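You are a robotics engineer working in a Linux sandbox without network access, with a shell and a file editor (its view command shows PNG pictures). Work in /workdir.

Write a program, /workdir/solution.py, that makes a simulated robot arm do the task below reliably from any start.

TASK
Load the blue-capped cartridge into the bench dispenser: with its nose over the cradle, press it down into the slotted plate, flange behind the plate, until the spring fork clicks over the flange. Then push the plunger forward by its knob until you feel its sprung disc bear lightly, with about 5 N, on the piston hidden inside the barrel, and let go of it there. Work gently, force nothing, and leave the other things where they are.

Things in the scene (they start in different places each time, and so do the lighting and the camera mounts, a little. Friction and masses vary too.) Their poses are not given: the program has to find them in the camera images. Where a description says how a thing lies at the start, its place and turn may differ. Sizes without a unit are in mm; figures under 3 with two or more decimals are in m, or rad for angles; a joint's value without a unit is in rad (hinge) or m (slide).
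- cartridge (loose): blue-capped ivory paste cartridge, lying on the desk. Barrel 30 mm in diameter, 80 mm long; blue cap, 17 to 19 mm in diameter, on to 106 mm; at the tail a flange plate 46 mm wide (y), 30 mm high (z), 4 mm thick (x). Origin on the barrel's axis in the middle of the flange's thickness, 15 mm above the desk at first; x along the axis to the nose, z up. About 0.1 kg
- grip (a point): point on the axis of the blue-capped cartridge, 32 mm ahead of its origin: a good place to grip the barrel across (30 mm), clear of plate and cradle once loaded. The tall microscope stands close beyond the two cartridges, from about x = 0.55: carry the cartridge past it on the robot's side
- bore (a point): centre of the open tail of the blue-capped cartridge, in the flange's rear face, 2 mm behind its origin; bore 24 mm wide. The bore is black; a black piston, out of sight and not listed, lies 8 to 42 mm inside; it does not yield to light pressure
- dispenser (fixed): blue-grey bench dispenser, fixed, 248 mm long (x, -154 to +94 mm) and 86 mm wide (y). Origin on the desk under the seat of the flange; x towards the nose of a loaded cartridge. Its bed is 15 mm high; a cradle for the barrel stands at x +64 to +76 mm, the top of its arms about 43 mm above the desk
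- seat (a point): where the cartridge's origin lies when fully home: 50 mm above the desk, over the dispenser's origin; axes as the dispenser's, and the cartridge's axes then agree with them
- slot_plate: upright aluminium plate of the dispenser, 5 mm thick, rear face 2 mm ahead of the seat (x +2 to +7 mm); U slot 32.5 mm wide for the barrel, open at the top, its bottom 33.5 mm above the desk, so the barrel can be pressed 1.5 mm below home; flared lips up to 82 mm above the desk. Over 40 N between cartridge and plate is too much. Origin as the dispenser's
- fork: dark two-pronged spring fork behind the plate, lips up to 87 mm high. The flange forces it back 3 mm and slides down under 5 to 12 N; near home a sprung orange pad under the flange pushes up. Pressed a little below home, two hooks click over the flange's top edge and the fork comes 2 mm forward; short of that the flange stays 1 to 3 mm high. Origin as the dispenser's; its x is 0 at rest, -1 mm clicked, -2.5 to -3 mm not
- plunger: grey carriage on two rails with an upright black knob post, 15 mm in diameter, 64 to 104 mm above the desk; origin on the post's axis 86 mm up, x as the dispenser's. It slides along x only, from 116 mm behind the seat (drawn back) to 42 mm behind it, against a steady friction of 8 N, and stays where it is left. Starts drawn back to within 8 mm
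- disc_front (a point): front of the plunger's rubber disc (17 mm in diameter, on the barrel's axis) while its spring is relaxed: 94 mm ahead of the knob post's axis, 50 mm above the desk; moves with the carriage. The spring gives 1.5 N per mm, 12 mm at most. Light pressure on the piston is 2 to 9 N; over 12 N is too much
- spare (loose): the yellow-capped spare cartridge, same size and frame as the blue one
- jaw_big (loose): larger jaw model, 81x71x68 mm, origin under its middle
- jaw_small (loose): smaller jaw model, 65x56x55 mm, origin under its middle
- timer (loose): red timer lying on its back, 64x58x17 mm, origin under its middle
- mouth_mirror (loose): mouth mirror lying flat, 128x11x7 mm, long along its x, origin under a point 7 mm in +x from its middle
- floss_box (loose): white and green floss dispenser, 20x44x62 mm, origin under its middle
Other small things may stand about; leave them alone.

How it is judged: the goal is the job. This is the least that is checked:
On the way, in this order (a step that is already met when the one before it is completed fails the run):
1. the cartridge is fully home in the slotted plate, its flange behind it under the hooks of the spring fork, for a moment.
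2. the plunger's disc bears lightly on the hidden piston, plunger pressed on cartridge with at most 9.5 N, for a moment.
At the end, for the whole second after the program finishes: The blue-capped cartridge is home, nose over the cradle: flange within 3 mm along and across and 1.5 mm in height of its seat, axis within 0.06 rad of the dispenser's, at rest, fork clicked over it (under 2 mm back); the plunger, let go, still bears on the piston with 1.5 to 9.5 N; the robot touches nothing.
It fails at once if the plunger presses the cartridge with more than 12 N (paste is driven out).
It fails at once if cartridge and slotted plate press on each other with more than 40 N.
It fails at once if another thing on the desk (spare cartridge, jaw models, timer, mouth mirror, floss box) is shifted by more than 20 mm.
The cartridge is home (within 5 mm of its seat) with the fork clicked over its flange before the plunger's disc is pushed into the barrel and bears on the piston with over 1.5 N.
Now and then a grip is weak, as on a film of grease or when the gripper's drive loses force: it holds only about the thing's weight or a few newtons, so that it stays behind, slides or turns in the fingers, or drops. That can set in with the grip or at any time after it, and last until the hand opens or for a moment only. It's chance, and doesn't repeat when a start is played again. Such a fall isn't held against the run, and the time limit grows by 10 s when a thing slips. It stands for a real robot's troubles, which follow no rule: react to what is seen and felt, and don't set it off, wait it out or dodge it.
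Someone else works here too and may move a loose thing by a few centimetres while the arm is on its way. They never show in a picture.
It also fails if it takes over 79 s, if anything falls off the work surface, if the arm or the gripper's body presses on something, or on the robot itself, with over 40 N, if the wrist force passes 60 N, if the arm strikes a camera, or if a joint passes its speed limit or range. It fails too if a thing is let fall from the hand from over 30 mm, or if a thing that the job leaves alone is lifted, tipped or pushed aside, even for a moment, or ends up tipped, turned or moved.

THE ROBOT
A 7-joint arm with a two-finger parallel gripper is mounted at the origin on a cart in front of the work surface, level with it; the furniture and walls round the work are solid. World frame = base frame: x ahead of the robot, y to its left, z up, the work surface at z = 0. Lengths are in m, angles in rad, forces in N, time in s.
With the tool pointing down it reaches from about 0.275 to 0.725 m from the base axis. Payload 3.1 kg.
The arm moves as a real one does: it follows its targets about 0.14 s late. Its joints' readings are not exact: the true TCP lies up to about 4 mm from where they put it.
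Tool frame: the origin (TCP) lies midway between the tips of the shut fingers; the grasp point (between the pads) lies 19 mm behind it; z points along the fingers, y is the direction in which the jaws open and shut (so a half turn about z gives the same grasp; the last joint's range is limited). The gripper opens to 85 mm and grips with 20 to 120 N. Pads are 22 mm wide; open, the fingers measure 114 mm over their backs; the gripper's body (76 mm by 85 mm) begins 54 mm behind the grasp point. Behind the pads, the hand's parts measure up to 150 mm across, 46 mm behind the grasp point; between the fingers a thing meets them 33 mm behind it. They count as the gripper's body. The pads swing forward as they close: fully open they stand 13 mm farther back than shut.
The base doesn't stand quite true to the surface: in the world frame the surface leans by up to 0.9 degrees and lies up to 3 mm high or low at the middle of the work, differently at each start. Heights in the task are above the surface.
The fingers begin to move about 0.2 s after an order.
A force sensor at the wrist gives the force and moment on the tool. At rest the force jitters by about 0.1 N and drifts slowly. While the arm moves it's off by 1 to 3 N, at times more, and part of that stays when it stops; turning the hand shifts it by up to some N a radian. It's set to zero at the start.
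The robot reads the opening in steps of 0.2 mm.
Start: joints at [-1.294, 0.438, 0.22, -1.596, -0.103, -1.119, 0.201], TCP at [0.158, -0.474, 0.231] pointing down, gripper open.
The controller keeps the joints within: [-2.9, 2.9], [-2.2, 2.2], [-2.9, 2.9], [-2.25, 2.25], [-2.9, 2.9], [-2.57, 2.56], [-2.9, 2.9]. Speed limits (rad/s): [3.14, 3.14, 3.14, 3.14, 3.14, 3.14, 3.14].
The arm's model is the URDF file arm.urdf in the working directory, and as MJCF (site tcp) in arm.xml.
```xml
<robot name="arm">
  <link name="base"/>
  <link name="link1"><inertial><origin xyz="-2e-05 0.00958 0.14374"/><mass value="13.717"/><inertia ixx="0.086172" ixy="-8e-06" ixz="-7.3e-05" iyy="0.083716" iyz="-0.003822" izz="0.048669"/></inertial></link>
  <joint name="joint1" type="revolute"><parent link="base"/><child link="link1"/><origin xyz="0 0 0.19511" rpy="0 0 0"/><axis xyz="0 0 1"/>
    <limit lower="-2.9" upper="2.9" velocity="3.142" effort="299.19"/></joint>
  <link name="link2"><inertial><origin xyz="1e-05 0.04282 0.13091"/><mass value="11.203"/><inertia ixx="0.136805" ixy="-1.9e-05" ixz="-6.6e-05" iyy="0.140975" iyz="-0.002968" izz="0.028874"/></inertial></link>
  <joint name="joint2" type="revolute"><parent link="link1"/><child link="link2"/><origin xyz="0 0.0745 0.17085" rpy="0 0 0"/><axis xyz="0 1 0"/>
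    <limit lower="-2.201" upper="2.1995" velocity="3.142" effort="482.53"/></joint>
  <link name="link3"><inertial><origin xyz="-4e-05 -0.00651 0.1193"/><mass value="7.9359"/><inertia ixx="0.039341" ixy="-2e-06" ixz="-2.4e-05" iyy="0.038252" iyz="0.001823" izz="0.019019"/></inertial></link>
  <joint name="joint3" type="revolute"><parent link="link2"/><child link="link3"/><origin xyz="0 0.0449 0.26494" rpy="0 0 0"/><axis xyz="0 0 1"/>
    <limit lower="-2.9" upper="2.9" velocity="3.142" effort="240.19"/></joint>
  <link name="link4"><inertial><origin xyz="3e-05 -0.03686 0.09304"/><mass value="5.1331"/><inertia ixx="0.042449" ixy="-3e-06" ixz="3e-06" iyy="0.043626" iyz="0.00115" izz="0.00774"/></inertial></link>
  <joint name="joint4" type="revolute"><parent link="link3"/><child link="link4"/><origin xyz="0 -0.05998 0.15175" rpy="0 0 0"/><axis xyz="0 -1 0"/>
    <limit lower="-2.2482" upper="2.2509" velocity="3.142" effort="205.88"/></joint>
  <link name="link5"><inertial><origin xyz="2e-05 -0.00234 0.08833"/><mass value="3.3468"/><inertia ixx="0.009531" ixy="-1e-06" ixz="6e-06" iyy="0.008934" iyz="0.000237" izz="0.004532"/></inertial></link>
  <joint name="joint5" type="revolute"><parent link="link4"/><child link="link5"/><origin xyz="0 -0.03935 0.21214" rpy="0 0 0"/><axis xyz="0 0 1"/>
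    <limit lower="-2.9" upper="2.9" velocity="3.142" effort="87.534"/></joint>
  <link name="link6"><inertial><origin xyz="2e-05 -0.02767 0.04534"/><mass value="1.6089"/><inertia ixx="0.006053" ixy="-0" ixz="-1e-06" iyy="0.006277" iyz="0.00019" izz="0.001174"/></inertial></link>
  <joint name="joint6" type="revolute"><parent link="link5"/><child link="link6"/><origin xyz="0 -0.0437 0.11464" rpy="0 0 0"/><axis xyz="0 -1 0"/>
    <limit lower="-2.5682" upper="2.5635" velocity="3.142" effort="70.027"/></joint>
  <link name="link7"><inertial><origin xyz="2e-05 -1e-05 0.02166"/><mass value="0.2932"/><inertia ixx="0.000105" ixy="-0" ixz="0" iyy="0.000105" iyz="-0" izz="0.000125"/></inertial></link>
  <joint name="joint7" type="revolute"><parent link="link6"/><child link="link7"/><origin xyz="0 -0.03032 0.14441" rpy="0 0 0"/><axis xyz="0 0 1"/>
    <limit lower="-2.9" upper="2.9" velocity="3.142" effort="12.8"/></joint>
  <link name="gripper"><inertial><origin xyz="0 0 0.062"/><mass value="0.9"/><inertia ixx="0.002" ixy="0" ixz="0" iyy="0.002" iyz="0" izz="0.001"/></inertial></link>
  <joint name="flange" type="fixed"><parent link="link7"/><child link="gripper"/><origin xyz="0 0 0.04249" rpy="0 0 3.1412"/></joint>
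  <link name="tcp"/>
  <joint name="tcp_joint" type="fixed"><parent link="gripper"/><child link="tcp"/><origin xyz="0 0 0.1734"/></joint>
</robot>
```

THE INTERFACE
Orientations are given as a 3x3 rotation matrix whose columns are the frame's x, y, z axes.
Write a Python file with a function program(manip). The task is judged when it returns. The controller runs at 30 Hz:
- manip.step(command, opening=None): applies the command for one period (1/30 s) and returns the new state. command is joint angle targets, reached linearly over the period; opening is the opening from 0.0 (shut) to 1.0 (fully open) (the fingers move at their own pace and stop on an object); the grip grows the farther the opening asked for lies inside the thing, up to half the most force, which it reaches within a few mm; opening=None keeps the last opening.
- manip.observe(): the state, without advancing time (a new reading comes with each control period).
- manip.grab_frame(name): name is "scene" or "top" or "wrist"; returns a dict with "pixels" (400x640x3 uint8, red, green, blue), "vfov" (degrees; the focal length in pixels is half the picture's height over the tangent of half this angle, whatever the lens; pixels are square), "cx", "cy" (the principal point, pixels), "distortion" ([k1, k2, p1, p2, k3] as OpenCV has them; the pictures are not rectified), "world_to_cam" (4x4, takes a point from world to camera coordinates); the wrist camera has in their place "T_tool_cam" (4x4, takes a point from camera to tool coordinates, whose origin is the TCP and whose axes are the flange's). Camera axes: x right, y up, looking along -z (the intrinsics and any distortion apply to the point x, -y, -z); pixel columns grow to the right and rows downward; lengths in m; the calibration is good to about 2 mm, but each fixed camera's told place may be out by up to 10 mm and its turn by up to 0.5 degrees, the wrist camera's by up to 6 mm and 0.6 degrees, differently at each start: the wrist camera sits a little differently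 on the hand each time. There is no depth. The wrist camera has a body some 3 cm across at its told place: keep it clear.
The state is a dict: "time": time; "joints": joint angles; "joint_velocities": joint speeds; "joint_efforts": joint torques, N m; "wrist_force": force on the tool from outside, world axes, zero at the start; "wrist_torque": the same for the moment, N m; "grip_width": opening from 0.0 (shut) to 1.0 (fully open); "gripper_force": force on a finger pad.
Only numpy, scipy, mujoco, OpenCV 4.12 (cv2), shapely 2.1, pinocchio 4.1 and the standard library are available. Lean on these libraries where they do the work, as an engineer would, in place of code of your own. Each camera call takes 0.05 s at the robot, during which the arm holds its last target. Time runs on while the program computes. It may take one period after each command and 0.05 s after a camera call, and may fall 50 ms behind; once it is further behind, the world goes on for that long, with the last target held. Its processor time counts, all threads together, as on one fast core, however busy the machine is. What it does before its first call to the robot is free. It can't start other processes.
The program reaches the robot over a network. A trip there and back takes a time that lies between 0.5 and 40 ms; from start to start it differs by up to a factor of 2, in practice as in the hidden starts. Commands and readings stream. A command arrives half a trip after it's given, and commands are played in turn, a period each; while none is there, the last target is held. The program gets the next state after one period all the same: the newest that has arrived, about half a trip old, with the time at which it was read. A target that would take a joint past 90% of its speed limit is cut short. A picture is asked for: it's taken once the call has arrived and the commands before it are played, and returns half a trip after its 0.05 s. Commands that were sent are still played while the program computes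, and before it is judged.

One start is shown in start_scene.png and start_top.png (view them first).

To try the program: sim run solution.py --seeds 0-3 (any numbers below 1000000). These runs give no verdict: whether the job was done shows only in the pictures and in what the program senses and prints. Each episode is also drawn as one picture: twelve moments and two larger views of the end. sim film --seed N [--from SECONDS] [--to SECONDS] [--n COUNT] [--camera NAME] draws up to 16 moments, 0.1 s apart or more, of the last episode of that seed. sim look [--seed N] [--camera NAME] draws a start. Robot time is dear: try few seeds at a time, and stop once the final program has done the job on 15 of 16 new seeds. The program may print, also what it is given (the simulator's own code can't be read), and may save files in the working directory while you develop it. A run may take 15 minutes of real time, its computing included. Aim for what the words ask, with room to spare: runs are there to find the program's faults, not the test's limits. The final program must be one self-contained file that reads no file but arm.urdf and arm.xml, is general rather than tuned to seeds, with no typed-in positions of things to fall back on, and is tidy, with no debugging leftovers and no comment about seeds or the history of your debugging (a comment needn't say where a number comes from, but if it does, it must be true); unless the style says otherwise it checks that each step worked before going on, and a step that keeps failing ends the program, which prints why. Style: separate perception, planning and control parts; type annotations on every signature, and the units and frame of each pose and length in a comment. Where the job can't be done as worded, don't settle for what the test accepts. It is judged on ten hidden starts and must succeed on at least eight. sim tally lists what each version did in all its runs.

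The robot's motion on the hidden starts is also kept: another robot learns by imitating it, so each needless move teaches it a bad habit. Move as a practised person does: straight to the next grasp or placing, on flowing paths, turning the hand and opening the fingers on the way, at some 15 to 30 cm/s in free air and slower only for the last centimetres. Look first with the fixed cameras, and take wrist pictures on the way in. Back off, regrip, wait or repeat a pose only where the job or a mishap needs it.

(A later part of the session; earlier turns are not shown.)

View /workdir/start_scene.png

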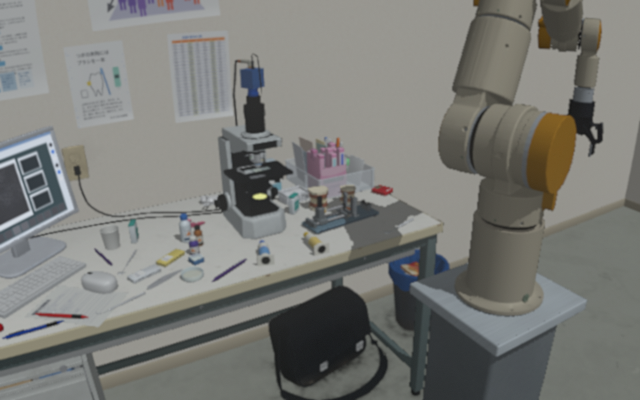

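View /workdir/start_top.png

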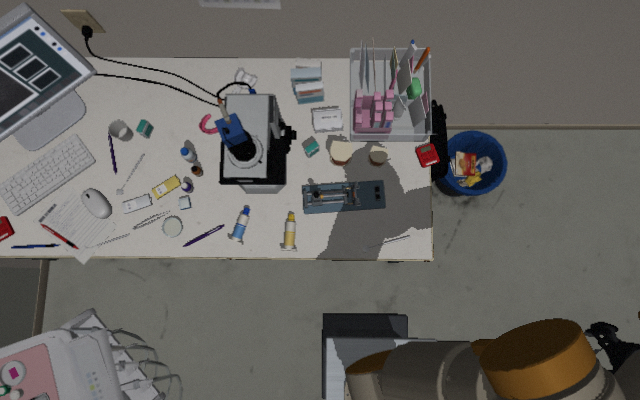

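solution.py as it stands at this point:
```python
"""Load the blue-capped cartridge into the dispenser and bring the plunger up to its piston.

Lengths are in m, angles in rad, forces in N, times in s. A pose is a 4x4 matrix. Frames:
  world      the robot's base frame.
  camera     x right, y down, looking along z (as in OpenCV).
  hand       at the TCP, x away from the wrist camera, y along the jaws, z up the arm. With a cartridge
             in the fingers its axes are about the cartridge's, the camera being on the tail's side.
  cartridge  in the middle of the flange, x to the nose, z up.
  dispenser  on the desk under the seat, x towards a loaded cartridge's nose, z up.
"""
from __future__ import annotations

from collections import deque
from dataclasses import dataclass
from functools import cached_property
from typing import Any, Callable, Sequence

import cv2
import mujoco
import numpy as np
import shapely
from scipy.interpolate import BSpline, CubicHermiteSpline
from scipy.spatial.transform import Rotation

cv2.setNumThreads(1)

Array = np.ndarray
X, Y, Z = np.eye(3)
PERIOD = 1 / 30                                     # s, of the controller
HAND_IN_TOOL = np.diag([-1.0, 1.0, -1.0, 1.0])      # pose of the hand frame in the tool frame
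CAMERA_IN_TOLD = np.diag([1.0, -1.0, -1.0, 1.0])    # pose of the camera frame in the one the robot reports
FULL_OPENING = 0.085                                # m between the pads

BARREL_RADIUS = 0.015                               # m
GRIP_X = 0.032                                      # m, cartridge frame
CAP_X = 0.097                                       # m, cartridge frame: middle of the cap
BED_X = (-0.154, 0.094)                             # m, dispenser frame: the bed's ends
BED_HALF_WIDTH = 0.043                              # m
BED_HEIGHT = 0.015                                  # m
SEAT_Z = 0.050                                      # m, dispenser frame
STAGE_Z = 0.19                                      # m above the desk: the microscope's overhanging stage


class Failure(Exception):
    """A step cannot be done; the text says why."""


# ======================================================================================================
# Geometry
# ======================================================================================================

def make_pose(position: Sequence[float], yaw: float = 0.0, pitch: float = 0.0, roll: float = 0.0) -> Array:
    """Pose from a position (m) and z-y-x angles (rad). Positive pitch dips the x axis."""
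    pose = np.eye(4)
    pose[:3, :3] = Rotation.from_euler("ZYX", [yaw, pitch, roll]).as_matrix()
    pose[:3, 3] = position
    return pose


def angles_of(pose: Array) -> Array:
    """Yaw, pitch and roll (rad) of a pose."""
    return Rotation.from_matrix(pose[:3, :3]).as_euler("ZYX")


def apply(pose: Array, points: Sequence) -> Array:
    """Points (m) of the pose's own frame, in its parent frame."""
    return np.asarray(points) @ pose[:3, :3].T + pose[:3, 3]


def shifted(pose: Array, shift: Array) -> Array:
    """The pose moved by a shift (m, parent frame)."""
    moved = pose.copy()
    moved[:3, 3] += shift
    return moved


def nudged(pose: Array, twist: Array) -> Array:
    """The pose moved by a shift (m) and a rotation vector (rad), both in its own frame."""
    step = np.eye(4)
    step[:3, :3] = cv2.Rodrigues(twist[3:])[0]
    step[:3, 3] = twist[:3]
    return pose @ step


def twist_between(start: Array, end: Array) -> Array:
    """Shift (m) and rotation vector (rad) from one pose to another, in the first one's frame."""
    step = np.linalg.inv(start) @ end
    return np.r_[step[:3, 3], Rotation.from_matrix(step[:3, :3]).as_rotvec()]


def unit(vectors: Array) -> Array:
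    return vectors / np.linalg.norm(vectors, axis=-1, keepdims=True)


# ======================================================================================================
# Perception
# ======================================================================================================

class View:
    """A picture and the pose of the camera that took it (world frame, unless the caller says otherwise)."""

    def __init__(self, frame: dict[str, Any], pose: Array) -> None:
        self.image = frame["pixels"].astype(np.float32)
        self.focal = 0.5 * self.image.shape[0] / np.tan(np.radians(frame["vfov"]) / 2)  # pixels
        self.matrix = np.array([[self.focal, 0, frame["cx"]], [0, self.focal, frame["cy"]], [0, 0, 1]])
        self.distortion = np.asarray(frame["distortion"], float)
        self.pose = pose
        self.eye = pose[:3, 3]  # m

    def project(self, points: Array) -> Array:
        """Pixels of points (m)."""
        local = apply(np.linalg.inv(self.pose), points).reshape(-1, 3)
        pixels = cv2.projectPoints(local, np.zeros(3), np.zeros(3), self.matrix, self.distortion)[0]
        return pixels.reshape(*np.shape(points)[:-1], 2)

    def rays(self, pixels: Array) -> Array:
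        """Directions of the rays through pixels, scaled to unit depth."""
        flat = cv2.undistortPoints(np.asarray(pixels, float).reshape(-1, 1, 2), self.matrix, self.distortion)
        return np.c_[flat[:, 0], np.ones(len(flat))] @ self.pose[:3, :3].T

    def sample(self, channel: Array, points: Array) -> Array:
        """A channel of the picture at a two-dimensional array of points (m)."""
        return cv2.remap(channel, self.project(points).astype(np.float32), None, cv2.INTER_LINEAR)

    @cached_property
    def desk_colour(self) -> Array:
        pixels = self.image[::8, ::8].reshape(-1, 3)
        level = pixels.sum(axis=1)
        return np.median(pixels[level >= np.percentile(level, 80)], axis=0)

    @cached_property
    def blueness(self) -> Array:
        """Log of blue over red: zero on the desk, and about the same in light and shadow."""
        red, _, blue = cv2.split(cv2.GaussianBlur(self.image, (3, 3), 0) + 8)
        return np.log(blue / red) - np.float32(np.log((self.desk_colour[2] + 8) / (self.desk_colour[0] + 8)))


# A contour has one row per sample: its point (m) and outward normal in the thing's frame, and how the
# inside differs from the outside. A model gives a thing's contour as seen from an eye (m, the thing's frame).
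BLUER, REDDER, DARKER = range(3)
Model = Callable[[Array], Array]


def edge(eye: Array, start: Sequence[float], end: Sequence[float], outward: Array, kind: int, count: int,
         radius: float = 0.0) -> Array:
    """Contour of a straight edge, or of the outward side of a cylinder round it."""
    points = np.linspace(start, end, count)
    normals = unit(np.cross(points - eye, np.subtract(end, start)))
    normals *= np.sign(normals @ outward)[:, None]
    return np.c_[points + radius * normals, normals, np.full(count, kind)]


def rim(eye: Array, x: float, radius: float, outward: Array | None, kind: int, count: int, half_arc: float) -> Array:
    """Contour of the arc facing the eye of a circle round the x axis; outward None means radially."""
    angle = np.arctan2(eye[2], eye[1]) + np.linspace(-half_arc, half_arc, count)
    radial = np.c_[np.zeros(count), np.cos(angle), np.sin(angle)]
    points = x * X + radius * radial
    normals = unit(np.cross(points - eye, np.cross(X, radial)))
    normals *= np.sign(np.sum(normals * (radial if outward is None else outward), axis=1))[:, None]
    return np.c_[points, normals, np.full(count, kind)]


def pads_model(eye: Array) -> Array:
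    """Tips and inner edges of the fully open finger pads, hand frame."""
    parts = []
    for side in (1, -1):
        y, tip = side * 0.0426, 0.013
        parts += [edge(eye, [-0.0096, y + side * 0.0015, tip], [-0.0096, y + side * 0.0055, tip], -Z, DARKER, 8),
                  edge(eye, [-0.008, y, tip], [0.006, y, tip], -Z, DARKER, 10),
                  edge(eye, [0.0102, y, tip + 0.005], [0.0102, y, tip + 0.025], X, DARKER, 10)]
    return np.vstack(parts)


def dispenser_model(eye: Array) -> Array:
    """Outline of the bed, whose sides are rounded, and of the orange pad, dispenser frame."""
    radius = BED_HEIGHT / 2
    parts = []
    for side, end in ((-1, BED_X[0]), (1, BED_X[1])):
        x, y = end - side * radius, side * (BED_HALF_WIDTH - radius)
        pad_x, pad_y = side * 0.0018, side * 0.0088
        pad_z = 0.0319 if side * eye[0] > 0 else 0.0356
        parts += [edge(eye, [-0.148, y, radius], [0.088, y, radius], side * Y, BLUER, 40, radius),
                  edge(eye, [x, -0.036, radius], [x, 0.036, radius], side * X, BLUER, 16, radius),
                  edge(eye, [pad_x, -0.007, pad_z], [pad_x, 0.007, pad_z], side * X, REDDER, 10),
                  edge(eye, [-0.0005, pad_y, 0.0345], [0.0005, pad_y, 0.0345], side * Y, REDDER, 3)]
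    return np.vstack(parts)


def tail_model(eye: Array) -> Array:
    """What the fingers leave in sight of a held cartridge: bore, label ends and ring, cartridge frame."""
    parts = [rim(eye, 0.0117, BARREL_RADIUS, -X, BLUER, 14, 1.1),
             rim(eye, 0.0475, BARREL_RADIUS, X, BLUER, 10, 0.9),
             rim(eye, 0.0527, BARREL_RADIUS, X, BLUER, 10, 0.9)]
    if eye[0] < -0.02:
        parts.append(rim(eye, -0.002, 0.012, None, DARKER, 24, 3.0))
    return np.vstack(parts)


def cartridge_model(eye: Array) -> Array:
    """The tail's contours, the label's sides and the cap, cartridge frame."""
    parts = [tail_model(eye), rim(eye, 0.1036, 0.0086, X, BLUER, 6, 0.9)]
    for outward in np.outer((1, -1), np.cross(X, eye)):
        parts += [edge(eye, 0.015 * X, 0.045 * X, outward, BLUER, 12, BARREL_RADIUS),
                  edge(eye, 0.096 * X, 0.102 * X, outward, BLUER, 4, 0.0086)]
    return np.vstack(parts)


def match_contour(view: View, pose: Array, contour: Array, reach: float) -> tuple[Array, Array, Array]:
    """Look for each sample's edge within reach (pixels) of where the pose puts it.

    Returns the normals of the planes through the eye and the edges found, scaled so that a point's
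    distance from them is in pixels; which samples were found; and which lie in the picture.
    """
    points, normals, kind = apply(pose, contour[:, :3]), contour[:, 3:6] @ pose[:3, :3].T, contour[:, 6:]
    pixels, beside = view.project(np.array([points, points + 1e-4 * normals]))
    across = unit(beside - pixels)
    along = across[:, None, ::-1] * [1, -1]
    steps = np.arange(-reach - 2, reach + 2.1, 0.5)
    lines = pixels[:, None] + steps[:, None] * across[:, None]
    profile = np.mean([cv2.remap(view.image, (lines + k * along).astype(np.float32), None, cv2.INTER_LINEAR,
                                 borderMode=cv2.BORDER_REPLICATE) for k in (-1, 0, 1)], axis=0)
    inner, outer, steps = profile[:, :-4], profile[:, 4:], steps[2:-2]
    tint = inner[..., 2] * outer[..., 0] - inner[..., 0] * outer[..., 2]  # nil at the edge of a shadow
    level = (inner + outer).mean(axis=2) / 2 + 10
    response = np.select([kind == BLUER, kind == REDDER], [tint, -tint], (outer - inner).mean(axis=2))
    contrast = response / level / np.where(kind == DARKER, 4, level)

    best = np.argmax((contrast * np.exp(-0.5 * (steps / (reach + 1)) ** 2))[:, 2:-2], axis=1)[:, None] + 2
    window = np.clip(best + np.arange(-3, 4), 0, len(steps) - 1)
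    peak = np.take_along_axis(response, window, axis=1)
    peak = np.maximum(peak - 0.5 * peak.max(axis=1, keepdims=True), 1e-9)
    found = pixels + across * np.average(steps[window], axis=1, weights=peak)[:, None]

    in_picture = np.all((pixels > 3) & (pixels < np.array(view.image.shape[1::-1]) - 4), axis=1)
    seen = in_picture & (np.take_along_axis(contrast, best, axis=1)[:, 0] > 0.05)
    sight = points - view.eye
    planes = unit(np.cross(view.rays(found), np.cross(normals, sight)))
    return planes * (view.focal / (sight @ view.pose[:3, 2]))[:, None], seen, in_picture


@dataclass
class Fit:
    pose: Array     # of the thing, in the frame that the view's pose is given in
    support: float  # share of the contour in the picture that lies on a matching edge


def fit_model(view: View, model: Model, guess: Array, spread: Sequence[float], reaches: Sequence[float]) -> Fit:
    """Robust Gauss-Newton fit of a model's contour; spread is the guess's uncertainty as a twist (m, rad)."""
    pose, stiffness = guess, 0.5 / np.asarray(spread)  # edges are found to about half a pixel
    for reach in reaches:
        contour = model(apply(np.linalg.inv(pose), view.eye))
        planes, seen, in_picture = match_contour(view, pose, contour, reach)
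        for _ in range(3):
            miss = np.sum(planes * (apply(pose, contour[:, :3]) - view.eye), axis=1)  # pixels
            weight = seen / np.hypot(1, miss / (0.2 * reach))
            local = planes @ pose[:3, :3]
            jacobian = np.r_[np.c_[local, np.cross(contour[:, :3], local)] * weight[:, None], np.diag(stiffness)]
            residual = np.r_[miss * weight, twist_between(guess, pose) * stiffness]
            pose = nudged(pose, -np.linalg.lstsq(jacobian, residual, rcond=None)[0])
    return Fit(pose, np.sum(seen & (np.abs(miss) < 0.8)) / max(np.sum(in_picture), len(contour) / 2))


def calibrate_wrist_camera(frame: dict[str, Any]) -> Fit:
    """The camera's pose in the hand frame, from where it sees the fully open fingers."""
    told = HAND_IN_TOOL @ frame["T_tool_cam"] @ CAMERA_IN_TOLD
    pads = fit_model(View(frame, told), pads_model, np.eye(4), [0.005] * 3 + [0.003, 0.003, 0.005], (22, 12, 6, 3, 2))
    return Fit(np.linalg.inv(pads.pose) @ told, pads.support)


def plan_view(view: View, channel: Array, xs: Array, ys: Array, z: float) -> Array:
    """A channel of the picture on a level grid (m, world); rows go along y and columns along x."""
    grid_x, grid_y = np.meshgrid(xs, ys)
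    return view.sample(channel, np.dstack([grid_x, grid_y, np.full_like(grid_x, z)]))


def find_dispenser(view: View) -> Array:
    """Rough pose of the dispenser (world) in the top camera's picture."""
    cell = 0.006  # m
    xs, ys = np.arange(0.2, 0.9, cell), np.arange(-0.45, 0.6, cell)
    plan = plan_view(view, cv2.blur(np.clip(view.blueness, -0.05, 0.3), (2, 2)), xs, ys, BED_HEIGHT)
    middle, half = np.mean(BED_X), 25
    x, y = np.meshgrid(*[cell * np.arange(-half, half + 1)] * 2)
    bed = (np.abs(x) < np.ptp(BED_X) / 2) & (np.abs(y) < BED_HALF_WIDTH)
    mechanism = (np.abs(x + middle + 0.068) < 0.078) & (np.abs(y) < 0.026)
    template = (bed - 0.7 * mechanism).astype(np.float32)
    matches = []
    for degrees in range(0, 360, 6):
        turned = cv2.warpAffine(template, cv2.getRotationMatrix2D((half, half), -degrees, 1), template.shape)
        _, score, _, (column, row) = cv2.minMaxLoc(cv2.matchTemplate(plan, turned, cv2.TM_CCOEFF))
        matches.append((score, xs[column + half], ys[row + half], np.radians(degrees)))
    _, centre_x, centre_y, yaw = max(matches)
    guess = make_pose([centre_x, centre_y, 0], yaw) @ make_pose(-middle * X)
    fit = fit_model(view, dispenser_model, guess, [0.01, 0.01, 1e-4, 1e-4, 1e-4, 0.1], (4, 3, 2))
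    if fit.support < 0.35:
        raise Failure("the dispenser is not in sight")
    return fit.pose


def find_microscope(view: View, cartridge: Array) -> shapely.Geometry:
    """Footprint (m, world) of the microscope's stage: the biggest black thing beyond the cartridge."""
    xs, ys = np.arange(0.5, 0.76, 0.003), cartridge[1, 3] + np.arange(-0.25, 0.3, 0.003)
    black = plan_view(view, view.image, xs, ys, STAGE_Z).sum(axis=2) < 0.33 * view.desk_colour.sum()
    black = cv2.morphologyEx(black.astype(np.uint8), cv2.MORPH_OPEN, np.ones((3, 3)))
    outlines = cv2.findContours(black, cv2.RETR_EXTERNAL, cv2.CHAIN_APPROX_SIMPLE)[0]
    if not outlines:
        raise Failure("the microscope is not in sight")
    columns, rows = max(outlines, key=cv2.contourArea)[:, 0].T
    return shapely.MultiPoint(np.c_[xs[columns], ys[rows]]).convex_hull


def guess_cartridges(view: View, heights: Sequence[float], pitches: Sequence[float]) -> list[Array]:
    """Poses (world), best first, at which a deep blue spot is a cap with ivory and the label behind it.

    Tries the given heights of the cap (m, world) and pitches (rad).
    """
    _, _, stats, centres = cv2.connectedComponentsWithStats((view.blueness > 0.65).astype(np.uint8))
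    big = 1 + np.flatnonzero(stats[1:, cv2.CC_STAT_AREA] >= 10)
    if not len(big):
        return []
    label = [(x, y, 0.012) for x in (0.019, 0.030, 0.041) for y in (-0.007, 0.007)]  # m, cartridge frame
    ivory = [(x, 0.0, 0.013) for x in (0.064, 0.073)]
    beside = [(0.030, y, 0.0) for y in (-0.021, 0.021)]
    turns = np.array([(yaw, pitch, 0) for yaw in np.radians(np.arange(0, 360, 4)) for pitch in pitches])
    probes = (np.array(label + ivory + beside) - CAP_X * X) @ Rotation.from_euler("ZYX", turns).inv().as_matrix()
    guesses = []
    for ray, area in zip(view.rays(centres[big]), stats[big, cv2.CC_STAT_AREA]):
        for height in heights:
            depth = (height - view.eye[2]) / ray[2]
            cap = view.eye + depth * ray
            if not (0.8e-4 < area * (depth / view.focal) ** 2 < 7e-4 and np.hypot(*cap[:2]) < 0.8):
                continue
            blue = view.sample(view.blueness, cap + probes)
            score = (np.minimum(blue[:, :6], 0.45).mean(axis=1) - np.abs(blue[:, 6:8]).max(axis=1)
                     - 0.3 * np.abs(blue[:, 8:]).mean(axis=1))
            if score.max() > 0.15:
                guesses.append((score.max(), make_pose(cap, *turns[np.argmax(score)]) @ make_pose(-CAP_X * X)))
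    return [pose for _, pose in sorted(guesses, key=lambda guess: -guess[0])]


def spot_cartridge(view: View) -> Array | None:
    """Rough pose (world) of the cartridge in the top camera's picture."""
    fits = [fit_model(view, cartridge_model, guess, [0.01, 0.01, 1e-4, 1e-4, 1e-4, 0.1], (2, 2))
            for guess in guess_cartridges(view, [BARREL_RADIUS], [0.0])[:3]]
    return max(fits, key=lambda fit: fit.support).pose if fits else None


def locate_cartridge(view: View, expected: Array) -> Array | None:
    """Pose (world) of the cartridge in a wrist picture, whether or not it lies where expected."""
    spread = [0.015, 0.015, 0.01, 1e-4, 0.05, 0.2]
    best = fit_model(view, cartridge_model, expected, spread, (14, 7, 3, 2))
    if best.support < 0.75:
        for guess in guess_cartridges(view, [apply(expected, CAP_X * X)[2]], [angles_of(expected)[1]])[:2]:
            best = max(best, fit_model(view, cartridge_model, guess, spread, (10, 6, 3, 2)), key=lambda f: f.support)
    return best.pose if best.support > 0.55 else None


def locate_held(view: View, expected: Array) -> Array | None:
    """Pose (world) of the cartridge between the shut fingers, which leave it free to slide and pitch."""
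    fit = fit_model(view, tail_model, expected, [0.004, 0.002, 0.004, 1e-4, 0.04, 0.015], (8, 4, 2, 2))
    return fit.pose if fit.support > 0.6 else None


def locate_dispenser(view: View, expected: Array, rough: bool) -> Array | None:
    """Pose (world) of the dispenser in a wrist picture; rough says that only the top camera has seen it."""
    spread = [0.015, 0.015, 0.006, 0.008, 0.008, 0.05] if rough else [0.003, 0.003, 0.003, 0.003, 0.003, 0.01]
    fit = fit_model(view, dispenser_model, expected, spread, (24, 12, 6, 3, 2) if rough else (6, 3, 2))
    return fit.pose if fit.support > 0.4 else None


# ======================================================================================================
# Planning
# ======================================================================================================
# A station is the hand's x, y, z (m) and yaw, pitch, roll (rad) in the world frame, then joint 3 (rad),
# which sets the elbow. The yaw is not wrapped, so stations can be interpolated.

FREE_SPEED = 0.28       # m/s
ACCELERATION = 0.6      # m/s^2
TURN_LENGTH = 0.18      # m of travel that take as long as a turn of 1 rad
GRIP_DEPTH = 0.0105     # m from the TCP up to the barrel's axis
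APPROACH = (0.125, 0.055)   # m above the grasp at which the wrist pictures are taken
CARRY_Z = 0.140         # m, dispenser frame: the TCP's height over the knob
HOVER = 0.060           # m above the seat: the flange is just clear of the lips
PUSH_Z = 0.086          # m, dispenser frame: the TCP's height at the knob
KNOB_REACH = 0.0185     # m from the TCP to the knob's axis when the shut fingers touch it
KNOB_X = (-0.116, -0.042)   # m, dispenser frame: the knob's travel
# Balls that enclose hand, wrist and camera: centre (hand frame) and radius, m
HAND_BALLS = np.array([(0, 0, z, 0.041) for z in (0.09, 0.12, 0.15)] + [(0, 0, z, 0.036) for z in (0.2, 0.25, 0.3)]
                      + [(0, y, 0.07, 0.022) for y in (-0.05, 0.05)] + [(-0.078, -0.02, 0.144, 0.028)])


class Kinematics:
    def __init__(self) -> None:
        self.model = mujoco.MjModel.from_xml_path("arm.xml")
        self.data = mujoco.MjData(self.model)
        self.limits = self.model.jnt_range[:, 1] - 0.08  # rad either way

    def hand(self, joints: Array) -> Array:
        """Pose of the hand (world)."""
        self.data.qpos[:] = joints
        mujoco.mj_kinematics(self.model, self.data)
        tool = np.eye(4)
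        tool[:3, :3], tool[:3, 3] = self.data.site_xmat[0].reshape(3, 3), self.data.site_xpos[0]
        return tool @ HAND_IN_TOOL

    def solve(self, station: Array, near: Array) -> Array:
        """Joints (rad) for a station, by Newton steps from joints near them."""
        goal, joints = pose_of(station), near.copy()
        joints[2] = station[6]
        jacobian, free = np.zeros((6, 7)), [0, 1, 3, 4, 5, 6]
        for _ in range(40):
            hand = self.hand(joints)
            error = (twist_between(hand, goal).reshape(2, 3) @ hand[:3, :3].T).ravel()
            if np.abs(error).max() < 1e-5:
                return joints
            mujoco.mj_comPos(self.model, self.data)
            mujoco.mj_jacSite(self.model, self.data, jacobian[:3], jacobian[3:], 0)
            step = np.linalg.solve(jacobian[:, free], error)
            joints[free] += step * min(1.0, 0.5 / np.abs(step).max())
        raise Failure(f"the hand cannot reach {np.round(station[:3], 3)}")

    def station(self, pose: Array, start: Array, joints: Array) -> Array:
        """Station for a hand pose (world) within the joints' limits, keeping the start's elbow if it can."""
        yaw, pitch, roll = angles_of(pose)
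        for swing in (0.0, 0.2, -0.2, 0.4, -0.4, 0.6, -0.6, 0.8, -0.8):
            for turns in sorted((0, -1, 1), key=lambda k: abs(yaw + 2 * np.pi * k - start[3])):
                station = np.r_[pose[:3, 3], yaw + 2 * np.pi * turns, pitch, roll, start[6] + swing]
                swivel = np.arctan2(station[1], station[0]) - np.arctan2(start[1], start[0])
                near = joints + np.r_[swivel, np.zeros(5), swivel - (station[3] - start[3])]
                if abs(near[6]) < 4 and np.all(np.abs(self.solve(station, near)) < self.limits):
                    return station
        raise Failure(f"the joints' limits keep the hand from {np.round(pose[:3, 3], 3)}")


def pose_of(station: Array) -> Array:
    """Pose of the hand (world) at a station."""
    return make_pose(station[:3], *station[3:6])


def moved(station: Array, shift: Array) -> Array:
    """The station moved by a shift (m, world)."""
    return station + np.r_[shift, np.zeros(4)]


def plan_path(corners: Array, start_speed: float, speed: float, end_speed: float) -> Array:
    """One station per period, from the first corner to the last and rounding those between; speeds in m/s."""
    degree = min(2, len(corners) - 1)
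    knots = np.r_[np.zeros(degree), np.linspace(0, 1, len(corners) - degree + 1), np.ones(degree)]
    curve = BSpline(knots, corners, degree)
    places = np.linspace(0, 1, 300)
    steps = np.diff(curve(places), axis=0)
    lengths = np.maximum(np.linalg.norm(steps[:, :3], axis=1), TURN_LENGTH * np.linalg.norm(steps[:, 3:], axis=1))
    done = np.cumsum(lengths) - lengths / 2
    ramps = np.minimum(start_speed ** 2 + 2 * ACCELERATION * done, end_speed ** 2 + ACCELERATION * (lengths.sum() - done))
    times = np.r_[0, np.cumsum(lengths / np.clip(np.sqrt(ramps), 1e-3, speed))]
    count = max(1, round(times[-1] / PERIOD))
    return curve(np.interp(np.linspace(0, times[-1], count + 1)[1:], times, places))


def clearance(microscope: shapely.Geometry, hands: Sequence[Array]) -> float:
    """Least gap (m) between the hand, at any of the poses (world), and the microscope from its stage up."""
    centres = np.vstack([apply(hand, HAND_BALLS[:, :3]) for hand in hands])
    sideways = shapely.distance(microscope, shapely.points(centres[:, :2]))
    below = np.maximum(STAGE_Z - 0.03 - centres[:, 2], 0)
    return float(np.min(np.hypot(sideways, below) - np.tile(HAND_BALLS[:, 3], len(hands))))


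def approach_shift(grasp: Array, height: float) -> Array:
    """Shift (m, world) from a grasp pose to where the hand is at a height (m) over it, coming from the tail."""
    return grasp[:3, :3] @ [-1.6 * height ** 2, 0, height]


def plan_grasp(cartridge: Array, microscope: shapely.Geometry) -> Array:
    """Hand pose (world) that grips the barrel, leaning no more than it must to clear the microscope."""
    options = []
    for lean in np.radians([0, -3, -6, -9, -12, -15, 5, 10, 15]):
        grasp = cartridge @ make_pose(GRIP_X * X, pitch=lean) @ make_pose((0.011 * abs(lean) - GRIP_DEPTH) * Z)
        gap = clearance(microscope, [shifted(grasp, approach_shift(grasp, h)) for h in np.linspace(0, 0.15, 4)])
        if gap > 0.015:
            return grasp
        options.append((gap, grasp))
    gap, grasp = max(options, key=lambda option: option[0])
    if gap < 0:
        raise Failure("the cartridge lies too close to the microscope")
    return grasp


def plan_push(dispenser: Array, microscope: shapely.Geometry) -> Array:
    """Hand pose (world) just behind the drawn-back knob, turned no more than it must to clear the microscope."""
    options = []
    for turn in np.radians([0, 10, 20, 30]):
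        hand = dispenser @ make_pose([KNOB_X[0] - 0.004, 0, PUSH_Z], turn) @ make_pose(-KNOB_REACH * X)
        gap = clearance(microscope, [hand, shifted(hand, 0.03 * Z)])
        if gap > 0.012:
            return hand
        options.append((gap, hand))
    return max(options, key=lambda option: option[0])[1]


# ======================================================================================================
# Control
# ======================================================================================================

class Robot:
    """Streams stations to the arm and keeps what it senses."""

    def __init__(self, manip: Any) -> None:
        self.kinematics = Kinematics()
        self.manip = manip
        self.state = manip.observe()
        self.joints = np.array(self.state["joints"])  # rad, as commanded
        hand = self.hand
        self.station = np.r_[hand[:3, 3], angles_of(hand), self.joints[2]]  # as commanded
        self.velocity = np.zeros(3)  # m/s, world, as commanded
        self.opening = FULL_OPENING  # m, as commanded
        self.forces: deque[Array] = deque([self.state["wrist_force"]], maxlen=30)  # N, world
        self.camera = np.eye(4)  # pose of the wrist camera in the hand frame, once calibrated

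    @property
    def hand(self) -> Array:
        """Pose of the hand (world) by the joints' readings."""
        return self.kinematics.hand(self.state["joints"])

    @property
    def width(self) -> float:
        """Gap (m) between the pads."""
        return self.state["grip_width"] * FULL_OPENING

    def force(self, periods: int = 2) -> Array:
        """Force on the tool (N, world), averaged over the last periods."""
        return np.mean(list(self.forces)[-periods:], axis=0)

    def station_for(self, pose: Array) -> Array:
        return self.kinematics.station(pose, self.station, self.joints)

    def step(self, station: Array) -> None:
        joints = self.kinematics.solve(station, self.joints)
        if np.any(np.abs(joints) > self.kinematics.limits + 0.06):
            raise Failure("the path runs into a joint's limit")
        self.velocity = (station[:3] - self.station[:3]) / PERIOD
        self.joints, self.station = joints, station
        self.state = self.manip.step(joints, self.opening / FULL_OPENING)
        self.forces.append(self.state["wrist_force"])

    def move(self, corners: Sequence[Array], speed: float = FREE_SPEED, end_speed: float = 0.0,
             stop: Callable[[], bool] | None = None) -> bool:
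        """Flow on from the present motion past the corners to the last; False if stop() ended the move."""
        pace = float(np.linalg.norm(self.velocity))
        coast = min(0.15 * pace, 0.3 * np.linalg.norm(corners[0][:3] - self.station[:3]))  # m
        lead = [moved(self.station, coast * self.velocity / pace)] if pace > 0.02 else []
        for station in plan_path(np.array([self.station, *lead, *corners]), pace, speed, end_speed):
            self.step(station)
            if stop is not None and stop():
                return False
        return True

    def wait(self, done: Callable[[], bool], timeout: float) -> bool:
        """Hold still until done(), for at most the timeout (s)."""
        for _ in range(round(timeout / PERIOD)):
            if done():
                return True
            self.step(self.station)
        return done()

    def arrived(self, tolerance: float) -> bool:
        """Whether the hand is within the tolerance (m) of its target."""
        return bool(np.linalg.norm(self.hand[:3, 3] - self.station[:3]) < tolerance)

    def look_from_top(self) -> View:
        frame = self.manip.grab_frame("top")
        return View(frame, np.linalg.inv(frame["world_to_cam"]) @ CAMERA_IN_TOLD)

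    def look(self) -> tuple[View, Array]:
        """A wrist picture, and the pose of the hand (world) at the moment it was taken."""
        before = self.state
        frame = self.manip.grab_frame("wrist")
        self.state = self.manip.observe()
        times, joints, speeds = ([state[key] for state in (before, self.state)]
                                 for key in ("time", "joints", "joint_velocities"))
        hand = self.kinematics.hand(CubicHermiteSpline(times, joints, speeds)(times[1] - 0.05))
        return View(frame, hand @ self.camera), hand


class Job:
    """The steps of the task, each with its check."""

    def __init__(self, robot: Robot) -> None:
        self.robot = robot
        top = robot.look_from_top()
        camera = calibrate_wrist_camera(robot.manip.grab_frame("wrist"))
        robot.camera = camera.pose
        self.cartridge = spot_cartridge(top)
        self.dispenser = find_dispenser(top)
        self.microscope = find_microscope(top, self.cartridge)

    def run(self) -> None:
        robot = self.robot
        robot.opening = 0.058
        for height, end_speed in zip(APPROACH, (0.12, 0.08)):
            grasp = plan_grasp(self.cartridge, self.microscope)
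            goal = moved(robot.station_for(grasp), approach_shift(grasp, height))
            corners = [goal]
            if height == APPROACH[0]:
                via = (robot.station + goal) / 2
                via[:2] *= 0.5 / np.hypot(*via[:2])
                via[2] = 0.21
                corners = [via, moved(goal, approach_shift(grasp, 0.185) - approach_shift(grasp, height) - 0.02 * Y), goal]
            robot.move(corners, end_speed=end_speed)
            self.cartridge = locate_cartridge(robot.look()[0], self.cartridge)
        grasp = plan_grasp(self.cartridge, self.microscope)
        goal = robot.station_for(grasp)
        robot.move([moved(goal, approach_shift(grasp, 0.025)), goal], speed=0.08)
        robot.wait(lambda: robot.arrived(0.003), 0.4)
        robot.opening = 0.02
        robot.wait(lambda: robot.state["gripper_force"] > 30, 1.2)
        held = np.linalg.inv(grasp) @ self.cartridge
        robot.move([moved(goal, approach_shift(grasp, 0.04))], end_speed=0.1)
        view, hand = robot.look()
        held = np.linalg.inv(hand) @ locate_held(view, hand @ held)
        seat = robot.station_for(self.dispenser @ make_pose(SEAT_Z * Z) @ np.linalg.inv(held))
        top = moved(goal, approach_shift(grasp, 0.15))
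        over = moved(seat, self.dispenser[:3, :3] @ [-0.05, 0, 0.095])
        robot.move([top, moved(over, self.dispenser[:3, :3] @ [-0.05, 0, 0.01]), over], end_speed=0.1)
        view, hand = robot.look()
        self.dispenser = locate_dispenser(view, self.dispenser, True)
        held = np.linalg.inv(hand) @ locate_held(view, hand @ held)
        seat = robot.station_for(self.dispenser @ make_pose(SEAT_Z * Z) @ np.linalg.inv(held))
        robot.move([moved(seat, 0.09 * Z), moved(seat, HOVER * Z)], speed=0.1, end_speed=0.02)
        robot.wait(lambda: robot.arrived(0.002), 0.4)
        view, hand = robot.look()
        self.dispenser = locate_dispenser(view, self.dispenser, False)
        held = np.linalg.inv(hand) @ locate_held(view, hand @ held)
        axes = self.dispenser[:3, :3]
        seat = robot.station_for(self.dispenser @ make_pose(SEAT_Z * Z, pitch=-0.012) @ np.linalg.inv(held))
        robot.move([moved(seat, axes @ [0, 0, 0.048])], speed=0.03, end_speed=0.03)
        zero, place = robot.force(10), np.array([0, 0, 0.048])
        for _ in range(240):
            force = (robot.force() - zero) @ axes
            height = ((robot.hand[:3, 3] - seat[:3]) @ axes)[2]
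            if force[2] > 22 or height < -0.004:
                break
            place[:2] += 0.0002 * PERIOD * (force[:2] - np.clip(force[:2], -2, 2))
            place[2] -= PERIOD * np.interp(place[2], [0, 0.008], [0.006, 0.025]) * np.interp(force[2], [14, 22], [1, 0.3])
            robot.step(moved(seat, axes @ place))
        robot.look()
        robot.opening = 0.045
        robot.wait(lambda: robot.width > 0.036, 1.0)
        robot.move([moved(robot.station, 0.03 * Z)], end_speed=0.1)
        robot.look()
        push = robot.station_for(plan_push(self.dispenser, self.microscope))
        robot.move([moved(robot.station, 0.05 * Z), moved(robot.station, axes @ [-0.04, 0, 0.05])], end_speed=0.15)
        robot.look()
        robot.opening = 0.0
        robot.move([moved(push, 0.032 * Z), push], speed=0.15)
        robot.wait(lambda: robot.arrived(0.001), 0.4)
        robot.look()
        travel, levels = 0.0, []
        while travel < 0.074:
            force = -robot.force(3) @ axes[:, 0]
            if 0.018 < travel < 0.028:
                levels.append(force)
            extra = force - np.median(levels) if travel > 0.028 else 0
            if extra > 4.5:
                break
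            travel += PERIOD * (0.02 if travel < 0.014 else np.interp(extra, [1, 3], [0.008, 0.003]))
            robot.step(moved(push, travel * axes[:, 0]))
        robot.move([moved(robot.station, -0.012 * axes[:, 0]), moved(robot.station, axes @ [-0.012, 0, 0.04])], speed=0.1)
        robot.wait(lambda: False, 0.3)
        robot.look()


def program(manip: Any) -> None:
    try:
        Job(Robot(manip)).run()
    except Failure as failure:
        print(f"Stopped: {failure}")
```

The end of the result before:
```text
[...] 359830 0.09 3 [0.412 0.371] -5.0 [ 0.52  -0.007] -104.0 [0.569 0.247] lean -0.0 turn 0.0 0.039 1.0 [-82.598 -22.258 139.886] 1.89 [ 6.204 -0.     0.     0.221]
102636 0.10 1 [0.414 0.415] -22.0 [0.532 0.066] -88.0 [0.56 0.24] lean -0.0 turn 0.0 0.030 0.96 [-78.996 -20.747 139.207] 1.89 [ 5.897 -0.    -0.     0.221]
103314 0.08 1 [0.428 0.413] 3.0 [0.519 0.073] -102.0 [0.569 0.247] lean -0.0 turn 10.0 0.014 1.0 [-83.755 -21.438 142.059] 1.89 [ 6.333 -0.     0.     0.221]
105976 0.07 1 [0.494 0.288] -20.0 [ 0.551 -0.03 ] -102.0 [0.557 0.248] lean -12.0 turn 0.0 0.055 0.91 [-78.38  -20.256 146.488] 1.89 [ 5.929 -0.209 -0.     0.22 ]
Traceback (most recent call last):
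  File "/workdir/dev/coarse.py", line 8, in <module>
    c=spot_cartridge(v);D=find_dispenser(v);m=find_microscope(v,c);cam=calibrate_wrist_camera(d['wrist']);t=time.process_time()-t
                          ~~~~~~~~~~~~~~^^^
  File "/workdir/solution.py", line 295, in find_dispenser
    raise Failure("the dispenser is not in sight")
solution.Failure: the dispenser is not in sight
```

```bash
cd /workdir; cat > dev/t.py <<'E'
import sys,glob,pickle,time;sys.path.insert(0,'/workdir')
from solution import *
import solution as S
np.set_printoptions(precision=3,suppress=True,linewidth=200)
ff=S.fit_model
def w(*a):
    r=ff(*a);print(a[2][:2,3],angles_of(a[2])[0].round(2),r.pose[:2,3],angles_of(r.pose)[0].round(2),r.support,end=' ');return r
S.fit_model=w;ims=[]
for f in sorted(glob.glob('data/start*')):
    d=pickle.load(open(f,'rb'))
    v=View(d['top'],np.linalg.inv(d['top']['world_to_cam'])@CAMERA_IN_TOLD)
    try:D=find_dispenser(v)
    except Failure:pass
    print(v.desk_colour,v.image[245,320],v.sample(v.image,apply(D,[[.04,0,.015]])[None]))
    ims.append(d['top']['pixels'])
cv2.imwrite('pics/t.png',np.hstack([ims[5],ims[8]])[...,::-1])
E
python3 dev/t.py
```

View /workdir/pics/t.png

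```text
[0.518 0.019] -1.36 [0.519 0.019] -1.35 1.0 [165. 154. 138.] [169. 158. 142.] [[[79.863 92.688 94.328]]]
[ 0.518 -0.011] -1.78 [ 0.52  -0.007] -1.82 0.9710144927536232 [161. 153. 146.] [161. 155. 147.] [[[ 77.932  91.068 100.699]]]
[0.53  0.066] -1.57 [0.532 0.066] -1.53 0.9492753623188406 [163. 155. 150.] [164. 157. 151.] [[[ 95.016 109.102 119.783]]]
[0.518 0.073] -1.78 [0.519 0.073] -1.78 0.9710144927536232 [168. 159. 150.] [167. 158. 149.] [[[ 78.75   93.641 100.969]]]
[ 0.548 -0.035] -1.78 [ 0.551 -0.03 ] -1.79 0.8913043478260869 [169. 168. 172.] [172. 170. 175.] [[[101.108 119.097 128.009]]]
[ 0.716 -0.285] -1.99 [ 0.717 -0.283] -2.04 0.2971014492753623 [165. 164. 169.] [168. 165. 172.] [[[105.203 119.25  125.453]]]
[0.5   0.066] -1.57 [0.499 0.068] -1.63 0.9202898550724637 [146. 142. 145.] [147. 142. 146.] [[[100.555 114.312 125.156]]]
[0.575 0.054] -1.68 [0.577 0.056] -1.71 0.9347826086956522 [149. 145. 140.] [150. 144. 140.] [[[ 82.254  96.52  106.273]]]
[ 0.722 -0.291] -1.99 [ 0.72  -0.289] -1.96 0.2753623188405797 [170. 170. 166.] [169. 169. 166.] [[[42.672 47.172 48.477]]]
[ 0.569 -0.03 ] -1.47 [ 0.573 -0.024] -1.44 0.9492753623188406 [168. 164. 158.] [169. 166. 160.] [[[101.728 117.062 125.041]]]
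[ 0.512 -0.035] -1.78 [ 0.513 -0.035] -1.75 0.8985507246376812 [173. 161. 151.] [178. 165. 157.] [[[ 96.059 107.59  114.164]]]
[0.518 0.019] -1.78 [0.519 0.022] -1.8 0.927536231884058 [153. 145. 139.] [150. 142. 136.] [[[39.369 47.877 54.561]]]
[0.524 0.037] -1.78 [0.528 0.04 ] -1.74 0.927536231884058 [172. 166. 160.] [175. 170. 165.] [[[104.922 121.344 131.5  ]]]
[0.569 0.036] -1.68 [0.57 0.04] -1.69 0.9202898550724637 [160. 154. 148.] [160. 155. 148.] [[[ 95.057 109.027 116.902]]]
```

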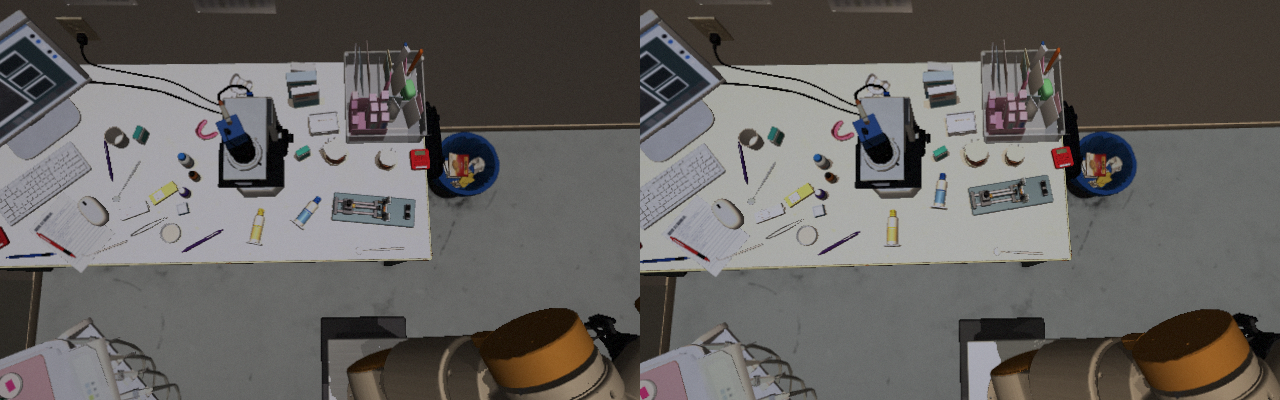

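```bash
cd /workdir; python3 - <<'E'
s=open('solution.py').read()
s=s.replace("""    plan = plan_view(view, cv2.blur(np.clip(view.blueness, -0.05, 0.3), (2, 2)), xs, ys, BED_HEIGHT)
""","""    pale_blue = np.clip(view.blueness, -0.05, 0.3) * (view.blueness < 0.55)
    plan = plan_view(view, cv2.blur(pale_blue, (3, 3)), xs, ys, BED_HEIGHT)
""").replace("cv2.TM_CCOEFF))","cv2.TM_CCOEFF_NORMED))").replace("    _, centre_x, centre_y, yaw = max(matches)","    _, centre_x, centre_y, yaw = max(matches)")
open('solution.py','w').write(s)
open('dev/t2.py','w').write(s.replace("    _, centre_x, centre_y, yaw = max(matches)","    _, centre_x, centre_y, yaw = b = max(matches);print('%.2f %.2f %.2f'%(b[0],max(m[0] for m in matches if abs(m[3]-yaw)>1),max([0]+[m[0] for m in matches if np.hypot(m[1]-b[1],m[2]-b[2])>.12])),end=' ')"))
E
sed 's/from solution/from t2/' dev/coarse.py > dev/coarse2.py; python3 dev/coarse2.py
```

```text
0.90 0.83 0.47 356514 0.21 2 [0.455 0.312] -32.0 [0.519 0.019] -77.0 [0.557 0.26 ] lean 0.0 turn 0.0 0.094 1.0 [-81.746 -16.029 140.449] 1.89 [5.726 0.    0.    0.22 ]
0.87 0.79 0.52 359830 0.08 3 [0.412 0.371] -5.0 [ 0.52  -0.007] -104.0 [0.569 0.247] lean -0.0 turn 0.0 0.039 1.0 [-82.598 -22.258 139.886] 1.89 [ 6.204 -0.     0.     0.221]
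0.88 0.78 0.51 102636 0.07 1 [0.414 0.415] -22.0 [0.532 0.066] -88.0 [0.56 0.24] lean -0.0 turn 0.0 0.030 0.96 [-78.996 -20.747 139.207] 1.89 [ 5.897 -0.    -0.     0.221]
0.92 0.82 0.55 103314 0.07 1 [0.428 0.413] 3.0 [0.519 0.073] -102.0 [0.569 0.247] lean -0.0 turn 10.0 0.014 1.0 [-83.755 -21.438 142.059] 1.89 [ 6.333 -0.     0.     0.221]
0.85 0.73 0.48 105976 0.06 1 [0.494 0.288] -20.0 [ 0.551 -0.03 ] -102.0 [0.557 0.248] lean -12.0 turn 0.0 0.055 0.91 [-78.38  -20.256 146.488] 1.89 [ 5.929 -0.209 -0.     0.22 ]
0.79 0.61 0.46 106649 0.07 1 [0.483 0.243] -40.0 [ 0.519 -0.016] -97.0 [0.56  0.245] lean -3.0 turn 0.0 0.048 0.95 [-75.255 -22.125 144.291] 1.89 [ 5.591 -0.052  0.     0.22 ]
0.88 0.77 0.55 113328 0.09 1 [0.397 0.364] -2.0 [0.499 0.068] -93.0 [0.566 0.246] lean -0.0 turn 0.0 0.045 1.0 [-79.443 -22.01  137.256] 1.89 [ 6.255 -0.     0.     0.22 ]
0.88 0.77 0.55 121281 0.11 2 [0.402 0.304] 22.0 [0.577 0.056] -98.0 [0.56  0.249] lean -0.0 turn 30.0 0.002 0.96 [-79.365 -18.407 139.975] 1.89 [ 6.66 -0.   -0.    0.22]
0.80 0.63 0.44 127830 0.09 1 [0.539 0.229] -8.0 [ 0.577 -0.019] -82.0 [0.563 0.243] lean -15.0 turn 0.0 0.058 1.0 [-80.751 -18.397 139.877] 1.89 [ 6.139 -0.262 -0.     0.22 ]
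0.87 0.79 0.48 128664 0.09 1 [0.517 0.18 ] 22.0 [ 0.573 -0.024] -82.0 [0.572 0.251] lean -0.0 turn 0.0 0.075 0.98 [-79.483 -22.767 140.016] 1.89 [ 6.664 -0.     0.     0.42 ]
0.89 0.80 0.50 134673 0.09 1 [0.435 0.352] -2.0 [ 0.513 -0.035] -100.0 [0.566 0.264] lean 0.0 turn 0.0 0.072 1.0 [-82.971 -16.422 144.477] 1.89 [6.245 0.    0.    0.22 ]
0.89 0.82 0.53 135945 0.09 2 [0.483 0.256] -6.0 [0.519 0.022] -103.0 [0.548 0.249] lean -9.0 turn 10.0 0.012 0.98 [-84.083 -22.345 142.871] 1.89 [ 6.185 -0.157  0.     0.22 ]
0.88 0.78 0.51 141450 0.08 1 [0.447 0.413] -14.0 [0.528 0.04 ] -100.0 [0.56  0.253] lean 0.0 turn 10.0 0.014 1.0 [-77.397 -19.999 138.082] 1.89 [6.044 0.    0.    0.22 ]
0.89 0.80 0.54 141900 0.09 2 [0.457 0.429] -22.0 [0.57 0.04] -97.0 [0.575 0.251] lean -0.0 turn 20.0 0.015 1.0 [-79.597 -23.167 138.842] 1.89 [ 5.905 -0.     0.     0.22 ]
```

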